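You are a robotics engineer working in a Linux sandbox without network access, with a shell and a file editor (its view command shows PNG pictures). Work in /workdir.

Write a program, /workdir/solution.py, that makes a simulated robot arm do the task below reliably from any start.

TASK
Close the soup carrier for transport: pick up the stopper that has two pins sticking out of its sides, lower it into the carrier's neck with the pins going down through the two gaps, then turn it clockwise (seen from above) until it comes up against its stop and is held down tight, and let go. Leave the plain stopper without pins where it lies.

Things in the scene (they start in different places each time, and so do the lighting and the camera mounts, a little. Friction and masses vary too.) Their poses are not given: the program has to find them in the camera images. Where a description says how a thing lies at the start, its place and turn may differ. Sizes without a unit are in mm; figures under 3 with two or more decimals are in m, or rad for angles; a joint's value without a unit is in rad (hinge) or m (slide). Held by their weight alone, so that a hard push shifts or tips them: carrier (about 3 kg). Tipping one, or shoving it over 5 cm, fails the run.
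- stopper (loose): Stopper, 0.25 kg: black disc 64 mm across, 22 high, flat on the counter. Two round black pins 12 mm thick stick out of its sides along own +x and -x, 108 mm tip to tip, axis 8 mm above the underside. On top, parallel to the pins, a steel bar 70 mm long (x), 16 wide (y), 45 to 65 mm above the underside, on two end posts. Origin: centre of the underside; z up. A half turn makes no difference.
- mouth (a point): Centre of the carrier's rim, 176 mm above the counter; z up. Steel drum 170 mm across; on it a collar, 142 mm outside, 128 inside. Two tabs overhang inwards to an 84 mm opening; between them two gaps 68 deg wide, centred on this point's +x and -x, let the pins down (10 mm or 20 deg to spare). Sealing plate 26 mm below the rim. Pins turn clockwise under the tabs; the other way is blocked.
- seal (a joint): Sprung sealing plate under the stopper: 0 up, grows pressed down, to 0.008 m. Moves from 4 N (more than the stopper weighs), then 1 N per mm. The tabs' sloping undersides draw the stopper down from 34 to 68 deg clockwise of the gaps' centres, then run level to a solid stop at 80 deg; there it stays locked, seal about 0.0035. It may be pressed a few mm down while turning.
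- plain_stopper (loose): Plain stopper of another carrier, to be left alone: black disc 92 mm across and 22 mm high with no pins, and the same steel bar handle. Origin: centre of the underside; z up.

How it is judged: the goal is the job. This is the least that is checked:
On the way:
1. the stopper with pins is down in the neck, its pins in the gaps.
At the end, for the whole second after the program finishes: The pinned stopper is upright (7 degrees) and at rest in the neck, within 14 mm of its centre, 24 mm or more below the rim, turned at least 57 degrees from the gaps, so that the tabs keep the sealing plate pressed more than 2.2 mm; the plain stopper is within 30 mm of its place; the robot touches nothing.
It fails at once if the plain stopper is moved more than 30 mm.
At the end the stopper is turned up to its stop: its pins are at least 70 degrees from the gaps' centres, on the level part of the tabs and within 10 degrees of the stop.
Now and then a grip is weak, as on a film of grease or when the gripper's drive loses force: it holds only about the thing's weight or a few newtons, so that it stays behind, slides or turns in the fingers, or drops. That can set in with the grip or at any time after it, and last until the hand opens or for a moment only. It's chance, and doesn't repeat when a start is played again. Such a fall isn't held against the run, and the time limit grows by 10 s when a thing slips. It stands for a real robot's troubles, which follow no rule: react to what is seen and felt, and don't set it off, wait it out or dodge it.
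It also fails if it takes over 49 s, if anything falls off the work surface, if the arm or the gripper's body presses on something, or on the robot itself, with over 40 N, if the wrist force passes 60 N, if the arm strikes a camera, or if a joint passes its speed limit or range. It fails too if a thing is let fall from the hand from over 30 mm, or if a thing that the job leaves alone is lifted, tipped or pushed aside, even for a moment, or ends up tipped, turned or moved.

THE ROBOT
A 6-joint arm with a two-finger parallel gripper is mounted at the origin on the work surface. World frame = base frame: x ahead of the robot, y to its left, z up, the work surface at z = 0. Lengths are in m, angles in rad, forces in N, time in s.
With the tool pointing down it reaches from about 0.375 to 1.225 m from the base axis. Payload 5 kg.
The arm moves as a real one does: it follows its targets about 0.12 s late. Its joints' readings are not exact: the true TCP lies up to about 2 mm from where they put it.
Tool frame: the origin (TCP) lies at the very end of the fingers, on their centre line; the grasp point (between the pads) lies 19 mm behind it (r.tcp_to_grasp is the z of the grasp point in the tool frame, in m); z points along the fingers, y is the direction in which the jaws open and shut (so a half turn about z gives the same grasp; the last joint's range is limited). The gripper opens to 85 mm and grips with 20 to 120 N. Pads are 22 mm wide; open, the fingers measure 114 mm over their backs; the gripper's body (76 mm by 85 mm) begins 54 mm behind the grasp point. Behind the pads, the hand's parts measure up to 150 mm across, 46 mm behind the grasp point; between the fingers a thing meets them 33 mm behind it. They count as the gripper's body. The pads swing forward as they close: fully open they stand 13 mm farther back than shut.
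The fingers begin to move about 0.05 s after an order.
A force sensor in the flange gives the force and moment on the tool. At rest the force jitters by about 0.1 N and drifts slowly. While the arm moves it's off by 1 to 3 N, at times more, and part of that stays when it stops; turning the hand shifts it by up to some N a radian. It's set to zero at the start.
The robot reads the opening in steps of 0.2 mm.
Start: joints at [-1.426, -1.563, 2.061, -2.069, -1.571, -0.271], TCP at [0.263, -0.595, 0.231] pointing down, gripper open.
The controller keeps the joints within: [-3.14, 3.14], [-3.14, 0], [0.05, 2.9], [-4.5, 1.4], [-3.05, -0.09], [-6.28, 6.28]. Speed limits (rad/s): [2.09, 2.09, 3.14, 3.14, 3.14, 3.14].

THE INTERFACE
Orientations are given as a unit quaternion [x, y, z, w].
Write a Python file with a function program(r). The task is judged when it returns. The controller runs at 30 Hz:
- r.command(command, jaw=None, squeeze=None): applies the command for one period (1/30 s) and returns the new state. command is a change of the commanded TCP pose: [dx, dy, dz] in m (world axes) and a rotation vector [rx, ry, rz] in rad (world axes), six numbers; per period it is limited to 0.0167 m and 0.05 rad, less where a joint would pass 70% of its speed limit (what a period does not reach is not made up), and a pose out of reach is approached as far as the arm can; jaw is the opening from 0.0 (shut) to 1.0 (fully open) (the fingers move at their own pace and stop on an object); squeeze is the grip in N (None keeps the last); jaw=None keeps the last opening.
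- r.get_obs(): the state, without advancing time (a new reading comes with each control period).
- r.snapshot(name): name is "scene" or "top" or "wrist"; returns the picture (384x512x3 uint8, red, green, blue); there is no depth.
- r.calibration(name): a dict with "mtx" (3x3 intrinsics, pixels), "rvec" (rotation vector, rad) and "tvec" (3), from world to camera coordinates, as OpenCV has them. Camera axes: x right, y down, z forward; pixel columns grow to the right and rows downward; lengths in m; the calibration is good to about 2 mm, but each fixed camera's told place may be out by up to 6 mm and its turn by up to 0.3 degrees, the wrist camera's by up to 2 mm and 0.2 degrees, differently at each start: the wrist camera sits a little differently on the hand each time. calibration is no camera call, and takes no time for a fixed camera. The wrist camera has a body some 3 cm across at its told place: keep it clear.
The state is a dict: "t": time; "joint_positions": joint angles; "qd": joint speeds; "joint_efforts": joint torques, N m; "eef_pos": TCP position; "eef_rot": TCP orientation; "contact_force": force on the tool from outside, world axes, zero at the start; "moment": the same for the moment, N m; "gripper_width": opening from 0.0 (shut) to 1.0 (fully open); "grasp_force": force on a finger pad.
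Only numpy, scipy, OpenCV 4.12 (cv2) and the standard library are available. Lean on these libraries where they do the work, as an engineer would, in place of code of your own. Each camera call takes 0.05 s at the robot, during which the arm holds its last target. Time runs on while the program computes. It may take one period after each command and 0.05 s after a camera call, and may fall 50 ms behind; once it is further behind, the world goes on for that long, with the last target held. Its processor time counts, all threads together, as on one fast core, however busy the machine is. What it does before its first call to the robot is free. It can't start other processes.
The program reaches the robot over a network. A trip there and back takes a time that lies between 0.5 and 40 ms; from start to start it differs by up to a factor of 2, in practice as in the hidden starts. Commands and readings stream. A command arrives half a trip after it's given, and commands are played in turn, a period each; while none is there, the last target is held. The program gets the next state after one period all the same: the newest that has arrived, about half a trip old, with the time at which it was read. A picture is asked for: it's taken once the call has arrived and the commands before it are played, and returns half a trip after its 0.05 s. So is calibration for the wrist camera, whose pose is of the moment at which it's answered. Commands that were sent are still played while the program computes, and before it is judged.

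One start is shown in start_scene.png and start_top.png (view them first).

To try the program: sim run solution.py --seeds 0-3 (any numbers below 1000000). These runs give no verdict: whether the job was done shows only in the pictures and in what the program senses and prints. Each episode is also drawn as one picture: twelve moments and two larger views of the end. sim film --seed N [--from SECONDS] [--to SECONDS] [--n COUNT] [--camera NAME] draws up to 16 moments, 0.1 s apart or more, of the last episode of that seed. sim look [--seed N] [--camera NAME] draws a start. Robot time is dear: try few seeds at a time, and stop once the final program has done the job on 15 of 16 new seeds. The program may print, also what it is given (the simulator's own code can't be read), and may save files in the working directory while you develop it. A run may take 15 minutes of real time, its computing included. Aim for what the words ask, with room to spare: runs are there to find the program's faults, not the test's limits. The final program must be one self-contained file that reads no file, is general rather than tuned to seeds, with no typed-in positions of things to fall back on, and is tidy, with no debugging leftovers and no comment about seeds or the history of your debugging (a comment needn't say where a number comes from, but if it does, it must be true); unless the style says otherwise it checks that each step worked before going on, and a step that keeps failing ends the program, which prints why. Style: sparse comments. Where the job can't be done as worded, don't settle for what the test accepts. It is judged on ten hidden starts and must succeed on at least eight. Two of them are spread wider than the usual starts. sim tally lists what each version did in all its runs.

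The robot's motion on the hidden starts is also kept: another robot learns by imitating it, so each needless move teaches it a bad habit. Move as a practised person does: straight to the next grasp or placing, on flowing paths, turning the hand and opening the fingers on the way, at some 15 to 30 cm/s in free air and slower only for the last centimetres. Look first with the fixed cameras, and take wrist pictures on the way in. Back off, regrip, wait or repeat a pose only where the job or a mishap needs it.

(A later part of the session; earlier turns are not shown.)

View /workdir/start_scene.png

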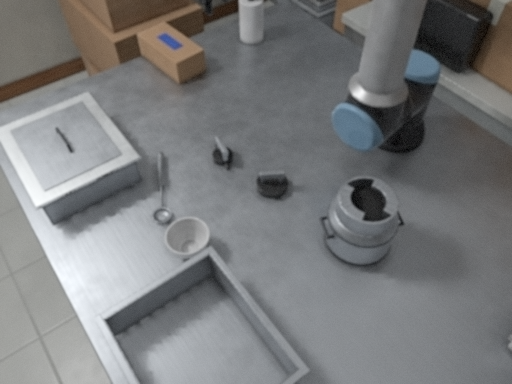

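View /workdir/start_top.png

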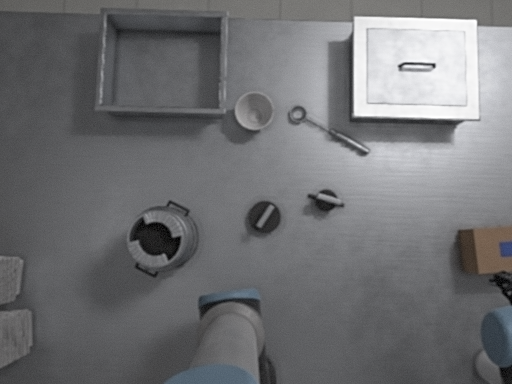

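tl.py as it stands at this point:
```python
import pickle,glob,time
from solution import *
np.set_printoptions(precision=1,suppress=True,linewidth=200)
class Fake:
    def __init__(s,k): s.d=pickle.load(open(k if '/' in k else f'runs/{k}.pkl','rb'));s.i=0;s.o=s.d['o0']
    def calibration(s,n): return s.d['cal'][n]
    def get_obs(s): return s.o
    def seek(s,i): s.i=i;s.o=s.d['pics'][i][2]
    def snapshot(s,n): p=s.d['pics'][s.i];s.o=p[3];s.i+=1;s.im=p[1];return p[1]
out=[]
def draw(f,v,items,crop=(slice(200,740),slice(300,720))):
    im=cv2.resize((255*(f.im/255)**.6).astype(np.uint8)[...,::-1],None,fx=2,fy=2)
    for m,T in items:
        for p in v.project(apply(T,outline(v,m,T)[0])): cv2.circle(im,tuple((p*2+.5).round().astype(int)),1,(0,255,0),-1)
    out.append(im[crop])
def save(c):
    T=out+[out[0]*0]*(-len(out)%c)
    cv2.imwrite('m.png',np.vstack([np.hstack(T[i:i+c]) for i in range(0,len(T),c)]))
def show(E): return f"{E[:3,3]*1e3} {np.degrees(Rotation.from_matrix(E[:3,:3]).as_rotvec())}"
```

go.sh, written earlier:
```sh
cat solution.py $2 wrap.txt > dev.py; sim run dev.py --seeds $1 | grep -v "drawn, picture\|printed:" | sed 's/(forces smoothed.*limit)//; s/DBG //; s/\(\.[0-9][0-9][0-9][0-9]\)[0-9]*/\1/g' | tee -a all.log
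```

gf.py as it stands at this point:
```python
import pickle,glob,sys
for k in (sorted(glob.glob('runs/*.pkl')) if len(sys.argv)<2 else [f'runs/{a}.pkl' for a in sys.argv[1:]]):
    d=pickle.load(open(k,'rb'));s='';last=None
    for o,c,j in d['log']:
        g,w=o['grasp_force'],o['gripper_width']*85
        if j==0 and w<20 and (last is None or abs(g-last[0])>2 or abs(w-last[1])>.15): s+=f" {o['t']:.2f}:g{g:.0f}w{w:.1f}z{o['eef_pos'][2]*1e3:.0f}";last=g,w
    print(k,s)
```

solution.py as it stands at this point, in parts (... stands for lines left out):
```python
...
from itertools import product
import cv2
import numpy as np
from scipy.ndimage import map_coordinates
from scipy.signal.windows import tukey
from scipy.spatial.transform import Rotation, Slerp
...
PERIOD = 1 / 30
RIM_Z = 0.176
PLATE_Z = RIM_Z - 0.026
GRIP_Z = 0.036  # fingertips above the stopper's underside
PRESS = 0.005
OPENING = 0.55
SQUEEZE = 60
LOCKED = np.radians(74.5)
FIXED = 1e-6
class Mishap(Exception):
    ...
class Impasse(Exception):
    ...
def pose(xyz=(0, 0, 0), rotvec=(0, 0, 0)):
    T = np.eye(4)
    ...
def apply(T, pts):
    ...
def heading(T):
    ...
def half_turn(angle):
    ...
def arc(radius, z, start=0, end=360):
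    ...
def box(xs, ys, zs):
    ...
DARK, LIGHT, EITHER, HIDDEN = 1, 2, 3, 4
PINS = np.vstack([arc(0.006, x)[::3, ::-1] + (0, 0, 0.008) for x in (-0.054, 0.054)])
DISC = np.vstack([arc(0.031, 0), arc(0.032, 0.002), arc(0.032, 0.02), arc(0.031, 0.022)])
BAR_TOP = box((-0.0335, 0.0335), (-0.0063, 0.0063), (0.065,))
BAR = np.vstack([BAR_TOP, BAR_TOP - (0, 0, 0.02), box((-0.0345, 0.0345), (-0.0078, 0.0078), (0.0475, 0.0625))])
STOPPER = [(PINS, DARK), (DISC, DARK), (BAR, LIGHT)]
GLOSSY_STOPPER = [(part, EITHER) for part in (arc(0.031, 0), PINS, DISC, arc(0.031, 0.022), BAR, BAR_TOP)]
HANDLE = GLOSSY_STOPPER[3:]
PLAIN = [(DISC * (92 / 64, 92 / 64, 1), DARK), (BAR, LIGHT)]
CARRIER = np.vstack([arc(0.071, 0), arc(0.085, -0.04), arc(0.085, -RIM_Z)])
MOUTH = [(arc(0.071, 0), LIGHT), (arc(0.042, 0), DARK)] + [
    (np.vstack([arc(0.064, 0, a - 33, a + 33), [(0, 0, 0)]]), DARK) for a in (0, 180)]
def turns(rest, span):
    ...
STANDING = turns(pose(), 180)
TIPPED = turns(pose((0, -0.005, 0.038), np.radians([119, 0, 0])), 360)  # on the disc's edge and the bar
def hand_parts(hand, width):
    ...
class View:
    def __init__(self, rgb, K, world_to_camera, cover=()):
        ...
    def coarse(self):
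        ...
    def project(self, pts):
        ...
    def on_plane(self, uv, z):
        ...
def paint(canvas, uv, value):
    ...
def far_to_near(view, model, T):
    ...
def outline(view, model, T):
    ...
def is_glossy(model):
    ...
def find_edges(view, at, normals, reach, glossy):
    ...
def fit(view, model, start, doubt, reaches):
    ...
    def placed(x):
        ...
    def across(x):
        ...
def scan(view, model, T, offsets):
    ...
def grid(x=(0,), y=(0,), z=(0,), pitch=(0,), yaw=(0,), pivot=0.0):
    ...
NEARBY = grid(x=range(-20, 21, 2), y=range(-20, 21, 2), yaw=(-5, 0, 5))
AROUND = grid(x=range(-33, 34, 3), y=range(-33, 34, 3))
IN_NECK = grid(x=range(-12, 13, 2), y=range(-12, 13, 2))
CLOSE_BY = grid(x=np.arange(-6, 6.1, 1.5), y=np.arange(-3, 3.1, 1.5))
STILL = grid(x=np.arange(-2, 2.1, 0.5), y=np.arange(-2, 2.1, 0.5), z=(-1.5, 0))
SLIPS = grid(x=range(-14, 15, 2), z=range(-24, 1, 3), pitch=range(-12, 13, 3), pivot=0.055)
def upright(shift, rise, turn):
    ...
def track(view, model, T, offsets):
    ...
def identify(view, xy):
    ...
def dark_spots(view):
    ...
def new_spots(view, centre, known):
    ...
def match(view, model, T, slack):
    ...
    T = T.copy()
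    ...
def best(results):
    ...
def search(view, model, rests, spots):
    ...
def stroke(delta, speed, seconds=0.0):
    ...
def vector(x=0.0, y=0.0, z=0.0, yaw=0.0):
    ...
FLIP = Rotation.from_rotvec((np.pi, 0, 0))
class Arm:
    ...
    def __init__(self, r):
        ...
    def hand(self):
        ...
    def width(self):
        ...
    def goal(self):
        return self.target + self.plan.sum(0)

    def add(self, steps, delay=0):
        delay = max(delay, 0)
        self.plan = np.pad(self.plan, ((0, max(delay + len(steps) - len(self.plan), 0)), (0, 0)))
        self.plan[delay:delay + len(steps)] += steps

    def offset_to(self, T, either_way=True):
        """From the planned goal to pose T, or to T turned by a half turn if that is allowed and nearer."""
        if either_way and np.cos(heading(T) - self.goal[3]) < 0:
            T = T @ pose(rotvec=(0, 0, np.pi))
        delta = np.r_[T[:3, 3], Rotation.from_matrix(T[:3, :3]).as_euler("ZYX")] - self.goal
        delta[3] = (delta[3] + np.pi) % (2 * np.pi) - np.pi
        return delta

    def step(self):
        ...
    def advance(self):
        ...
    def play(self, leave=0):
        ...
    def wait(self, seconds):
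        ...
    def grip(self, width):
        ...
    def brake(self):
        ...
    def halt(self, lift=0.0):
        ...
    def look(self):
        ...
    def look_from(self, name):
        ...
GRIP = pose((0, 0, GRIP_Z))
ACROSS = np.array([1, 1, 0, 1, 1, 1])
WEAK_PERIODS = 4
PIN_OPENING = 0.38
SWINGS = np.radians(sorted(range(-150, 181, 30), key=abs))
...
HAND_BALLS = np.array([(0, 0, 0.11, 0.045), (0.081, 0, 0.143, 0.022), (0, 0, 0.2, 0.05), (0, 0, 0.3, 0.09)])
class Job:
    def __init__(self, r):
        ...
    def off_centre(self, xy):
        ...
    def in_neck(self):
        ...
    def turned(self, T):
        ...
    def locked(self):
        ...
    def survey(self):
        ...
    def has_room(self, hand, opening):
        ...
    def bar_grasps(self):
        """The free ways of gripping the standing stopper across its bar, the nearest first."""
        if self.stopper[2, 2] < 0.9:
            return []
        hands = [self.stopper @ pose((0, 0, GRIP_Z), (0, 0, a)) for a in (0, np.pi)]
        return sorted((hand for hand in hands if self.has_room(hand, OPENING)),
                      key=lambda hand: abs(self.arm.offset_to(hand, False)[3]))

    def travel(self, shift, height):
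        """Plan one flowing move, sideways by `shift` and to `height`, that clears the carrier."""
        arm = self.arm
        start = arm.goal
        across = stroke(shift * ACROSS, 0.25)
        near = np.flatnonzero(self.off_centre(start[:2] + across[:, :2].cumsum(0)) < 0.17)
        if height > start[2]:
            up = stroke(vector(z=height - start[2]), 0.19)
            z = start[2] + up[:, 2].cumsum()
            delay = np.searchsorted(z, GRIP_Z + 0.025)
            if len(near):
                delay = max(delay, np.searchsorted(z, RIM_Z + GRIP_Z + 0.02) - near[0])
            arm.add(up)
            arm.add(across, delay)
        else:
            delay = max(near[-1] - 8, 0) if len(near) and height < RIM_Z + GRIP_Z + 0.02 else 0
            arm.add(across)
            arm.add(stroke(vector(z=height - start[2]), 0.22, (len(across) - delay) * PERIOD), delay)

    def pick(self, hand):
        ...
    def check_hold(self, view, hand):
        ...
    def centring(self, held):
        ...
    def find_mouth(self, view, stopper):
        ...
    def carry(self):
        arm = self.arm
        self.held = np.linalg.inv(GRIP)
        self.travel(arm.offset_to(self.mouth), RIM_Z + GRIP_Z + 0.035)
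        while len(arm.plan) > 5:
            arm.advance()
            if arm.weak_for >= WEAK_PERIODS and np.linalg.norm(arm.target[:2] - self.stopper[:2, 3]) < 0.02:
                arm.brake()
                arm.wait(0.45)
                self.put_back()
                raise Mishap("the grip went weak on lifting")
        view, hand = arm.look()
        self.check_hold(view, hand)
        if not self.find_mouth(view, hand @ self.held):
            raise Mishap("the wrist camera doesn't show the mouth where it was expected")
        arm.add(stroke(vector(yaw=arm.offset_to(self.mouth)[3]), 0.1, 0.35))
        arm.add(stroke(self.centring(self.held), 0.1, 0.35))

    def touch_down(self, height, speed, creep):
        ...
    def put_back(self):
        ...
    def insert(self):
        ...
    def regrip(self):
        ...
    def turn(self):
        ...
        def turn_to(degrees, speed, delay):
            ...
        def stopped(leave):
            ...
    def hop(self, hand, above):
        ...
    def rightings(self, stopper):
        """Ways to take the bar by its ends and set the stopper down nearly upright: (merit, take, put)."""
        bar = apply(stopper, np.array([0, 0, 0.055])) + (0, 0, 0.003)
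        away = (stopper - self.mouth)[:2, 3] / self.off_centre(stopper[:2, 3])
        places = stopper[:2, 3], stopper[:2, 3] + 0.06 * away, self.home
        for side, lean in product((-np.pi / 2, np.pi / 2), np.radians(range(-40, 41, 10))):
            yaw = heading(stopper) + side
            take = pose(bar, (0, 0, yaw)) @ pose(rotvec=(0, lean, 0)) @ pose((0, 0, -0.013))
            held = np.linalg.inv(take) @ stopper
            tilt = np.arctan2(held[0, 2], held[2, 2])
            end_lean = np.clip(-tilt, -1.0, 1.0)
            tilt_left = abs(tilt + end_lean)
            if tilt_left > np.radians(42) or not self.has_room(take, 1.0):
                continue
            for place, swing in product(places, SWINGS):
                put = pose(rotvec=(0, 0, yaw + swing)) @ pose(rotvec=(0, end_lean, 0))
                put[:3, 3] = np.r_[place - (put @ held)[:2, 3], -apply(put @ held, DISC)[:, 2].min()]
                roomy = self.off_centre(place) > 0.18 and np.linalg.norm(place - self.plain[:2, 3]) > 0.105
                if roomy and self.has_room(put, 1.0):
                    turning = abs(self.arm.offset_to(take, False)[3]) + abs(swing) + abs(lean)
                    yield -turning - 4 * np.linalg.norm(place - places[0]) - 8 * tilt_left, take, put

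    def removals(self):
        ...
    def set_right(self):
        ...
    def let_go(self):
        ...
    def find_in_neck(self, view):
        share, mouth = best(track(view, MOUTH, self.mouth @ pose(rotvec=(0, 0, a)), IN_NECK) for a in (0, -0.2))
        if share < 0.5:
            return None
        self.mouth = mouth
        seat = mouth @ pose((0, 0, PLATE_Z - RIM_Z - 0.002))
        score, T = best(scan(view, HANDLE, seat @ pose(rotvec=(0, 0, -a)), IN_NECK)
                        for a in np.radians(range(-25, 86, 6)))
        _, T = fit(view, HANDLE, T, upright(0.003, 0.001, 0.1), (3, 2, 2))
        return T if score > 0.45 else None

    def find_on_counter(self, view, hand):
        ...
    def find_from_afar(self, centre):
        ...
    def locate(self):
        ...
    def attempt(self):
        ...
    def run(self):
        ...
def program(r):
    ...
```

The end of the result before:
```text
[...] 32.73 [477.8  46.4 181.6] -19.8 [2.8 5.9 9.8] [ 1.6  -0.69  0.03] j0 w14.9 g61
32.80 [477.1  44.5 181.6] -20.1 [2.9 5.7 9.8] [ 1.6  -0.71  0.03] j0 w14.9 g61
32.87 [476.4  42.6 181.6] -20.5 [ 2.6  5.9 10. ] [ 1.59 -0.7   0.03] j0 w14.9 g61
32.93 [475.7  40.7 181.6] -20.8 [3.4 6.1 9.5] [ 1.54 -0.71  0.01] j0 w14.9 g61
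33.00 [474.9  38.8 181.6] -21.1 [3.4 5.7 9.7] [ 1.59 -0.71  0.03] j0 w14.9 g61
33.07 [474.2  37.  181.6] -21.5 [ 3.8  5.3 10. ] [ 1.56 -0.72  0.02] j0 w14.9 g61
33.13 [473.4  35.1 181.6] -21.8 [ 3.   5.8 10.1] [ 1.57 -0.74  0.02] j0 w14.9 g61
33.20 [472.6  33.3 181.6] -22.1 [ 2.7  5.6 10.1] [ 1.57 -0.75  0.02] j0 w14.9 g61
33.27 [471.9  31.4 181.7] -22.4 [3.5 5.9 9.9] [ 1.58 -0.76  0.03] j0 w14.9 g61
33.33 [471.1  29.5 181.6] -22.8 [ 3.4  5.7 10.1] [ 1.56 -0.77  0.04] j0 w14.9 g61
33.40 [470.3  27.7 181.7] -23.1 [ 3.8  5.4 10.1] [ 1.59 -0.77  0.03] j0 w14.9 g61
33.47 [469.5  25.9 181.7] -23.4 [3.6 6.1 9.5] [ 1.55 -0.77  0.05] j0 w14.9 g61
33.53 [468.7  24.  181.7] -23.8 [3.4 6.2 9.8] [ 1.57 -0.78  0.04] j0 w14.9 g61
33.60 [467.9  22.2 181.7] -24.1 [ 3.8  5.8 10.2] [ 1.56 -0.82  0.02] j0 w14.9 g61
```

```bash
cd /workdir; python3 -c "
import pickle,numpy as np
from scipy.spatial.transform import Rotation as R
L=pickle.load(open('runs/13564_914.pkl','rb'))['log']
for o,c,j in L[::30]:
    m=R.from_quat(o['eef_rot']).as_matrix();q=o['joint_positions'];y=np.arctan2(m[1,0],m[0,0])
    print(round(o['t'],1),q.round(2),round(y,2),round((q[0]-q[5]-y+np.pi)%(2*np.pi)-np.pi,2))"
```

```text
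0.5 [-1.43 -1.56  2.06 -2.07 -1.57 -0.27] -1.16 -0.0
1.5 [-1.23 -1.73  2.25 -2.1  -1.57  0.18] -1.41 0.0
2.5 [-0.82 -1.79  2.41 -2.2  -1.57  0.95] -1.76 -0.0
3.6 [-0.65 -1.57  2.51 -2.51 -1.57  1.22] -1.86 0.0
4.6 [-0.63 -1.71  2.45 -2.31 -1.57  1.25] -1.88 0.0
5.6 [-0.65 -1.69  2.46 -2.33 -1.57  1.22] -1.87 0.0
6.8 [-0.65 -1.69  2.27 -2.15 -1.57  1.21] -1.87 0.0
8.0 [-0.71 -1.7   2.27 -2.14 -1.57  1.69] -2.4 0.0
9.0 [-0.74 -1.52  2.4  -2.46 -1.57  1.92] -2.66 -0.0
10.0 [-0.74 -1.45  2.43 -2.55 -1.57  1.92] -2.66 -0.0
11.0 [-0.75 -1.77  2.39 -2.19 -1.57  1.91] -2.66 -0.0
12.0 [-0.76 -1.61  2.56 -2.52 -1.57  1.91] -2.66 -0.0
13.0 [-0.76 -1.58  2.57 -2.57 -1.57  1.91] -2.66 0.0
14.3 [-0.75 -1.83  2.45 -2.19 -1.57  1.92] -2.67 -0.0
15.3 [-0.65 -1.62  2.22 -1.86 -1.69  2.78] 2.87 -0.02
16.3 [-0.79 -1.43  2.06 -1.53 -1.4   3.35] 2.09 0.06
17.3 [-0.8  -1.24  2.15 -1.8  -1.39  3.37] 2.05 0.07
18.3 [-0.8  -1.31  2.12 -1.71 -1.39  3.37] 2.05 0.07
19.3 [-0.73 -1.65  2.25 -1.96 -1.49  3.49] 2.05 0.01
20.3 [-0.47 -1.68  2.64 -3.1  -1.94  3.65] 2.05 0.11
21.3 [-0.34 -1.03  2.72 -4.11 -2.18  3.6 ] 2.05 0.28
22.3 [-0.34 -0.99  2.71 -4.15 -2.18  3.6 ] 2.05 0.28
23.3 [-0.53 -1.74  2.59 -2.83 -1.82  3.65] 2.05 0.05
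24.5 [-0.67 -1.73  2.39 -2.22 -1.57  3.75] 1.86 0.0
25.5 [-0.66 -1.77  2.41 -2.21 -1.57  4.77] 0.85 0.0
26.6 [-0.65 -1.56  2.52 -2.53 -1.57  4.96] 0.67 -0.0
27.6 [-0.56 -1.78  2.43 -2.22 -1.57  5.04] 0.69 -0.0
28.6 [-0.05 -1.82  2.25 -2.   -1.57  5.46] 0.78 -0.0
29.7 [ 0.04 -1.73  2.28 -2.12 -1.57  5.52] 0.81 -0.0
30.7 [ 0.04 -1.71  2.3  -2.16 -1.57  5.81] 0.52 -0.0
31.7 [-0.21 -1.8   2.37 -2.14 -1.49  6.28] -0.2 0.0
32.7 [-0.35 -1.86  2.41 -2.12 -1.45  6.28] -0.35 0.0
33.7 [-0.44 -1.9   2.44 -2.11 -1.43  6.28] -0.43 0.0
36.0 [-0.45 -1.98  2.33 -1.92 -1.43  6.28] -0.44 0.0
39.2 [-0.76 -2.19  2.42 -1.75 -1.44  5.97] -0.45 0.0
41.0 [-0.46 -1.99  2.33 -1.92 -1.43  6.27] -0.45 0.0
42.0 [-0.97 -2.14  2.51 -1.86 -1.45  5.76] -0.45 0.0
```

```bash
cd /workdir; python3 - <<'E'
s=open('solution.py').read()
def rep(a,b):
    global s
    assert a in s,a
    s=s.replace(a,b)
def between(a,b,new):
    global s
    i=s.index(a);j=s.index(b,i);s=s[:i]+new+s[j:]
between("    def offset_to(","    def step(",'''    def difference(self, T):
        delta = np.r_[T[:3, 3], Rotation.from_matrix(T[:3, :3]).as_euler("ZYX")] - self.goal
        delta[3] = (delta[3] + np.pi) % (2 * np.pi) - np.pi
        return delta

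    def adjustment(self, T):
        """From the planned goal to the nearby pose T, give or take a half turn."""
        return min(map(self.difference, both_ways(T)), key=lambda delta: abs(delta[3]))

    def way_to(self, T):
        """From the planned goal to pose T, turning so that the last joint keeps room for locking the stopper."""
        delta = self.difference(T)
        x, y, _ = self.state["eef_pos"]
        base_turn = np.arctan2(T[1, 3], T[0, 3]) - np.arctan2(y, x)
        last_joint = self.state["joint_positions"][5] + base_turn - (self.goal[3] + delta[3] - self.target[3])
        if abs(last_joint) > 4.0:
            delta[3] += np.copysign(2 * np.pi, last_joint)
        return delta

''')
rep("def arc(",'''def both_ways(T):
    return T, T @ pose(rotvec=(0, 0, np.pi))


def arc(''')
between("        hands = [self.stopper @ pose((0, 0, GRIP_Z)","\n    def travel",'''        hands = [hand for hand in both_ways(self.stopper @ GRIP) if self.has_room(hand, OPENING)]
        return sorted(hands, key=lambda hand: abs(self.arm.way_to(hand)[3]))
''')
rep("self.travel(arm.offset_to(self.mouth), RIM_Z","shift = min(map(arm.way_to, both_ways(self.mouth)), key=lambda delta: abs(delta[3]))\n        self.travel(shift, RIM_Z")
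import re
s=re.sub(r"offset_to\((\w+), False\)",r"way_to(\1)",s);s=s.replace("offset_to(","adjustment(")
rep("                if roomy and self.has_room(put, 1.0):","                wrist = apply(put, HAND_BALLS[-1, :3])\n                if roomy and np.hypot(*wrist[:2]) > 0.42 and self.has_room(put, 1.0):")
rep("        share, mouth = best(track(view, MOUTH, self.mouth @ pose(rotvec=(0, 0, a)), IN_NECK) for a in (0, -0.2))\n","        _, mouth = best(scan(view, MOUTH, self.mouth @ T, IN_NECK) for T in turns(pose(), 180))\n        share, mouth = fit(view, MOUTH, mouth, upright(0.004, 0.001, 0.15), (12, 6, 3, 2))\n")
open('solution.py','w').write(s)
E
grep -n "way_to\|adjustment" solution.py
cat > t13.py <<'E'
from tl import *
n=0
for k in sorted(glob.glob('old/*.pkl')+glob.glob('runs/*.pkl')):
    f=Fake(k);P=f.d['pics']
    if len(P)<5 or P[-1][0]!='wrist' or not .245<P[-1][2]['eef_pos'][2]<.262 or P[-1][2]['gripper_width']<.5: continue
    j=Job(f);j.survey();f.seek(len(P)-1);v,h=j.arm.look()
    if j.off_centre(h[:2,3])>.03: continue
    j.mouth=j.mouth@pose(rotvec=(0,0,np.random.uniform(0,3)));j.mouth[:2,3]=h[:2,3]+np.random.uniform(-.004,.004,2)
    T=j.find_in_neck(v);print(None if T is None else round(np.degrees(j.turned(T)),1),end=' ')
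E
python3 t13.py
cat > wind.txt <<'E'

_orig=program
def program(r):
    k=int(abs(r.calibration('top')['tvec'][0])*1e7)
    if k in(412516,238272):
        a=Arm(r);a.add(stroke(vector(yaw=-4.1 if k==412516 else 3.6),.3));a.play();a.wait(.3)
    class P:
        t0=None;m=0
        def __getattr__(s,n): return getattr(r,n)
        def command(s,c,jaw=None,squeeze=None):
            o=r.get_obs()
            if s.t0 is None and o['grasp_force']>30: s.t0=o['t']
            if k not in(412516,238272) and s.t0 and 1.3<o['t']-s.t0<1.45: jaw=.2
            Q.append(o['joint_positions'])
            return r.command(c,jaw=jaw,squeeze=squeeze)
    Q=[];_orig(P());print(np.min(Q,0).round(2),np.max(Q,0).round(2))
E
echo; sh go.sh 20-25 wind.txt
```

```text
366:    def adjustment(self, T):
370:    def way_to(self, T):
524:        return sorted(hands, key=lambda hand: abs(self.arm.way_to(hand)[3]))
548:        self.travel(arm.way_to(hand), self.stopper[2, 3] + 0.15)
558:        arm.add(stroke(arm.adjustment(seen) * ACROSS, 0.1, 0.35))
586:        shift = min(map(arm.way_to, both_ways(self.mouth)), key=lambda delta: abs(delta[3]))
599:        arm.add(stroke(vector(yaw=arm.adjustment(self.mouth)[3]), 0.1, 0.35))
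620:        shift = arm.adjustment(self.stopper @ GRIP)
646:        shift = arm.adjustment(self.stopper @ GRIP)
692:        shift = arm.way_to(hand)
719:                    turning = abs(self.arm.way_to(take)[3]) + abs(swing) + abs(lean)
732:                    yield -abs(self.arm.way_to(take)[3]) - abs(swing), take, move @ take
76.2 76.3 77.4 76.1 76.4 77.2 76.9 76.7 76.8 77.0 76.6 76.7 76.6 75.9 74.0 76.7 76.9 77.0 75.7 77.4 76.4 77.2 77.5 77.1 76.7 76.9 75.6 75.4 76.9 77.4 76.7 77.4 77.2 76.4 76.8 77.0 76.8 76.9 77.0 75.6 77.1 76.6 76.4 76.6 77.7 75.9 64.3 73.1 77.1 77.8 76.7 76.4 77.0 76.9 
seed 20: ran (17.65 s, 0.42 s of it while the program computed)
  peaks : {'wrist_N': 6.19, 'joint_speed': 0.39}
    Closed: the stopper stands 77 degrees from the gaps.
    [-1.43 -1.91  2.06 -2.49 -1.57  0.98] [-0.04 -1.35  2.39 -1.95 -1.57  3.83]
    KEY 412516_404
seed 21: ran (17.02 s, 0.72 s of it while the program computed)
  peaks : {'wrist_N': 6.41, 'joint_speed': 0.41}
    Closed: the stopper stands 77 degrees from the gaps.
    [-1.43 -1.98  2.06 -2.53 -1.57 -3.87] [-0.04 -1.53  2.49 -1.92 -1.57  1.04]
    KEY 238272_328
seed 22: ran (30.16 s, 2.02 s of it while the program computed)
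  peaks : {'wrist_N': 13.55, 'joint_speed': 0.41}
    5.5 s: the stopper slipped out of the fingers.
    Closed: the stopper stands 76 degrees from the gaps.
    [-1.43 -2.09  2.02 -3.14 -1.87 -0.27] [ 0.05 -1.18  2.82 -1.32 -1.34  3.72]
    KEY 13564_63
seed 23: ran (25.94 s, 1.69 s of it while the program computed)
  peaks : {'wrist_N': 6.52, 'joint_speed': 0.32}
    5.1 s: the stopper slipped out of the fingers.
    14.8 s: the grip went weak on lifting.
    Closed: the stopper stands 76 degrees from the gaps.
    [-1.43 -1.91  2.06 -2.49 -1.57 -0.27] [ 0.02 -1.32  2.38 -1.96 -1.57  4.23]
    KEY 317306_18
seed 24: ran (26.35 s, 1.38 s of it while the program computed)
  peaks : {'wrist_N': 24.78, 'joint_speed': 0.36}
    5.3 s: the stopper slipped out of the fingers.
    Closed: the stopper stands 76 degrees from the gaps.
    [-1.43 -2.1   2.06 -2.51 -1.57 -0.82] [ 0.03 -1.31  2.67 -1.71 -1.4   1.6 ]
    KEY 64708_963
seed 25: ran (37.71 s, 1.22 s of it while the program computed)
  peaks : {'wrist_N': 19.95, 'joint_speed': 0.42}
    5.0 s: the stopper slipped out of the fingers.
    Closed: the stopper stands 76 degrees from the gaps.
    [-1.49 -2.04  2.06 -2.57 -2.51 -0.27] [ 0.04 -1.35  2.63 -1.72 -1.05  3.99]
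    KEY 101329_959
6 run
```

```bash
cd /workdir; awk 'length>120' solution.py; grep -n "DBG\|open(\|seed" solution.py; sim run solution.py --seeds 200-215 | sed 's/(forces smoothed.*limit)//' | grep -v "printed:\|drawn"; sim tally | tail -8; ls -t pics | head -16 | tr '\n' ' '
```

```text
seed 200: ran (11.92 s, 0.45 s of it while the program computed)
  peaks : {'wrist_N': 6.56, 'joint_speed': 0.32}
    Closed: the stopper stands 77 degrees from the gaps.
seed 201: ran (12.04 s, 0.51 s of it while the program computed)
  peaks : {'wrist_N': 6.8, 'joint_speed': 0.46}
    Closed: the stopper stands 77 degrees from the gaps.
seed 202: ran (11.94 s, 0.42 s of it while the program computed)
  peaks : {'wrist_N': 7.36, 'joint_speed': 0.32}
    Closed: the stopper stands 77 degrees from the gaps.
seed 203: ran (12.72 s, 0.72 s of it while the program computed)
  peaks : {'wrist_N': 5.99, 'joint_speed': 0.32}
    Closed: the stopper stands 77 degrees from the gaps.
seed 204: ran (12.68 s, 0.39 s of it while the program computed)
  peaks : {'wrist_N': 7.16, 'joint_speed': 0.32}
    Closed: the stopper stands 76 degrees from the gaps.
seed 205: ran (11.8 s, 0.31 s of it while the program computed)
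  peaks : {'wrist_N': 6.69, 'joint_speed': 0.46}
    Closed: the stopper stands 76 degrees from the gaps.
seed 206: ran (12.11 s, 0.53 s of it while the program computed)
  peaks : {'wrist_N': 6.62, 'joint_speed': 0.32}
    Closed: the stopper stands 77 degrees from the gaps.
seed 207: ran (11.93 s, 0.72 s of it while the program computed)
  peaks : {'wrist_N': 7.46, 'joint_speed': 0.43}
    Closed: the stopper stands 76 degrees from the gaps.
seed 208: ran (15.47 s, 0.55 s of it while the program computed)
  peaks : {'wrist_N': 5.95, 'joint_speed': 0.32}
    3.9 s: the stopper slipped out of the fingers.
    Closed: the stopper stands 76 degrees from the gaps.
seed 209: ran (11.54 s, 0.35 s of it while the program computed)
  peaks : {'wrist_N': 6.17, 'joint_speed': 0.32}
    Closed: the stopper stands 77 degrees from the gaps.
seed 210: ran (12.25 s, 0.51 s of it while the program computed)
  peaks : {'wrist_N': 6.37, 'joint_speed': 0.32}
    Closed: the stopper stands 76 degrees from the gaps.
seed 211: ran (11.91 s, 0.31 s of it while the program computed)
  peaks : {'wrist_N': 6.3, 'joint_speed': 0.34}
    Closed: the stopper stands 77 degrees from the gaps.
seed 212: ran (16.62 s, 0.61 s of it while the program computed)
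  peaks : {'wrist_N': 7.8, 'joint_speed': 0.44}
    9.0 s: the grip is too weak to press and turn.
    11.4 s: the grip is too weak to press and turn.
    Closed: the stopper stands 77 degrees from the gaps.
seed 213: ran (12.12 s, 0.41 s of it while the program computed)
  peaks : {'wrist_N': 5.97, 'joint_speed': 0.45}
    Closed: the stopper stands 76 degrees from the gaps.
seed 214: ran (12.53 s, 0.85 s of it while the program computed)
  peaks : {'wrist_N': 6.42, 'joint_speed': 0.32}
    Closed: the stopper stands 76 degrees from the gaps.
seed 215: ran (12.03 s, 0.56 s of it while the program computed)
  peaks : {'wrist_N': 5.87, 'joint_speed': 0.32}
    Closed: the stopper stands 76 degrees from the gaps.
16 run
version 12, dev.py: 1 runs, on seeds 0; peak wrist force 1 N, highest fall 0 mm, largest shift of a thing to be left alone 0 mm
version 13, dev.py: 14 runs, on seeds 20-33; peak wrist force 8 N, highest fall 0 mm, largest shift of a thing to be left alone 0 mm
version 14, dev.py: 8 runs, on seeds 20-27; peak wrist force 9 N, highest fall 2 mm, largest shift of a thing to be left alone 0 mm
version 15, dev.py: 3 runs, on seeds 20-22; peak wrist force 15 N, highest fall 19 mm, largest shift of a thing to be left alone 0 mm
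version 16, solution.py: 16 runs, on seeds 100-115; peak wrist force 61 N, highest fall 0 mm, largest shift of a thing to be left alone 0 mm
version 17, dev.py: 5 runs, on seeds 20-24; peak wrist force 21 N, highest fall 41 mm, largest shift of a thing to be left alone 0 mm
version 18, dev.py: 6 runs, on seeds 20-25; peak wrist force 25 N, highest fall 160 mm, largest shift of a thing to be left alone 5 mm
version 19, solution.py as it stands: 16 runs, on seeds 200-215; peak wrist force 8 N, highest fall 6 mm, largest shift of a thing to be left alone 0 mm
film_126_215.png film_126_214.png film_126_213.png film_126_212.png film_126_211.png film_126_210.png film_126_209.png film_126_208.png film_126_207.png film_126_206.png film_126_205.png film_126_204.png film_126_203.png film_126_202.png film_126_201.png film_126_200.png
```

```bash
cd /workdir; sim tally | cut -c1-190 | head -12; python3 -c "
import cv2,numpy as np
T=[cv2.imread(f'pics/film_126_{s}.png')[700:1100,100:500] for s in range(200,216)]
cv2.imwrite('m.png',np.vstack([np.hstack(T[i:i+4]) for i in range(0,16,4)]))"
cat > t14.py <<'E'
from tl import *
for k in ('13564_63','317306_18','64708_963','101329_959'):
    f=Fake(k);j=Job(f);j.survey();s=k
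    for i,p in enumerate(f.d['pics']):
        if p[0]!='wrist': continue
        f.seek(i);v,h=j.arm.look()
        q,T=best(track(v,PLAIN,j.plain@pose(rotvec=(0,0,a)),NEARBY) for a in(0,))
        if q>.6 and len(outline(v,PLAIN,T)[0])>90: s+=f" | {p[2]['t']:.1f} {(T-j.plain)[:2,3]*1e3}"
    L=f.d['log'];F=[np.linalg.norm(o['contact_force']) for o,_,_ in L];o=L[np.argmax(F)][0]
    print(s,'\n   maxF',round(max(F)),o['t'],o['eef_pos']*1e3,o['gripper_width'],'plain',j.plain[:2,3]*1e3)
E
python3 t14.py
```

View /workdir/m.png

```text
versions 1-7: 36 runs
version 8, dev.py: 3 runs, on seeds 5,10,13; peak wrist force 7 N, highest fall 0 mm, largest shift of a thing to be left alone 0 mm
version 9, dev.py: 8 runs, on seeds 0-7; peak wrist force 24 N, highest fall 178 mm, largest shift of a thing to be left alone 9 mm
version 10, dev.py: 5 runs, on seeds 0-4; peak wrist force 39 N, highest fall 179 mm, largest shift of a thing to be left alone 12 mm
version 11, dev.py: 5 runs, on seeds 0-4; peak wrist force 13 N, highest fall 169 mm, largest shift of a thing to be left alone 20 mm
version 12, dev.py: 1 runs, on seeds 0; peak wrist force 1 N, highest fall 0 mm, largest shift of a thing to be left alone 0 mm
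version 13, dev.py: 14 runs, on seeds 20-33; peak wrist force 8 N, highest fall 0 mm, largest shift of a thing to be left alone 0 mm
version 14, dev.py: 8 runs, on seeds 20-27; peak wrist force 9 N, highest fall 2 mm, largest shift of a thing to be left alone 0 mm
version 15, dev.py: 3 runs, on seeds 20-22; peak wrist force 15 N, highest fall 19 mm, largest shift of a thing to be left alone 0 mm
version 16, solution.py: 16 runs, on seeds 100-115; peak wrist force 61 N, highest fall 0 mm, largest shift of a thing to be left alone 0 mm
version 17, dev.py: 5 runs, on seeds 20-24; peak wrist force 21 N, highest fall 41 mm, largest shift of a thing to be left alone 0 mm
version 18, dev.py: 6 runs, on seeds 20-25; peak wrist force 25 N, highest fall 160 mm, largest shift of a thing to be left alone 5 mm
13564_63 | 9.4 [5.9 3.9] | 20.8 [5.4 3.6] 
   maxF 42 12.875 [ 412.4 -166.6    1.9] 0.8056206088992974 plain [ 481.3 -311.1]
317306_18 | 6.1 [5.1 9.5] | 19.9 [7.  8.4] 
   maxF 12 23.625 [450.8 184.4 181.1] 0.1756440281030445 plain [508.4 -56.6]
64708_963 | 6.3 [ 11.1 -12.5] | 7.6 [ 11.6 -12.1] | 15.3 [ 10.8 -10.4] | 17.1 [11.8 -8.9] | 20.3 [10.4 -8.1] 
   maxF 76 10.2417 [405.6  60.   45.2] 0.8056206088992974 plain [534.  -50.8]
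101329_959 | 2.3 [4.5 0.2] | 6.0 [10.1 -2.7] | 7.2 [ 8.1 -2.5] | 16.4 [ 2.9 -3.6] | 26.4 [ 5.4 -1.6] | 28.1 [ 2.6 -3. ] | 31.5 [10.1 -3.3] | 36.2 [ 8.1 -2.1] 
   maxF 29 20.3167 [ 335.4 -250.9    4.4] 0.8032786885245903 plain [427.2 -80. ]
```

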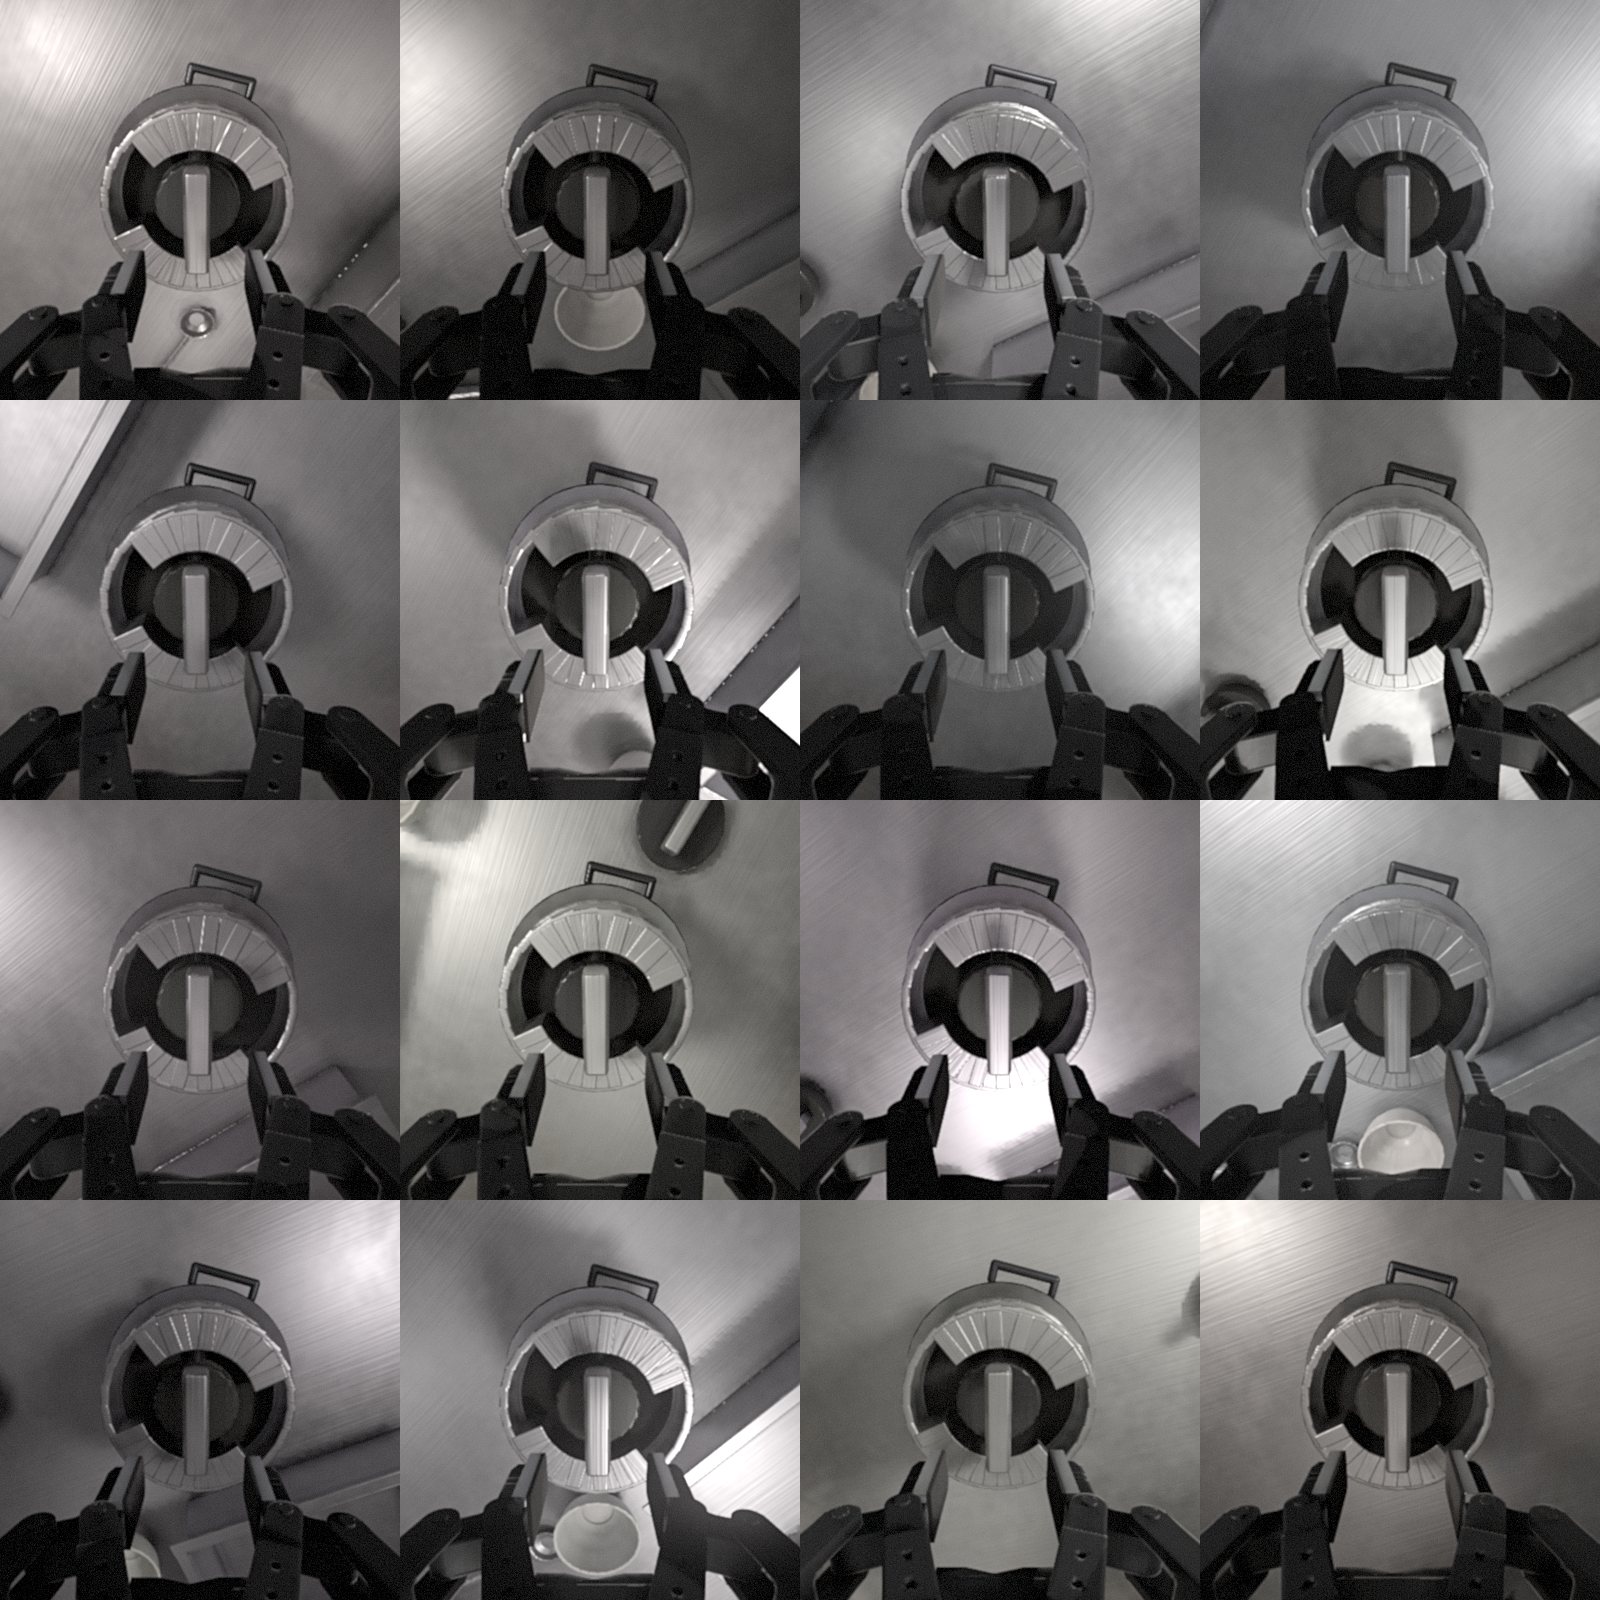

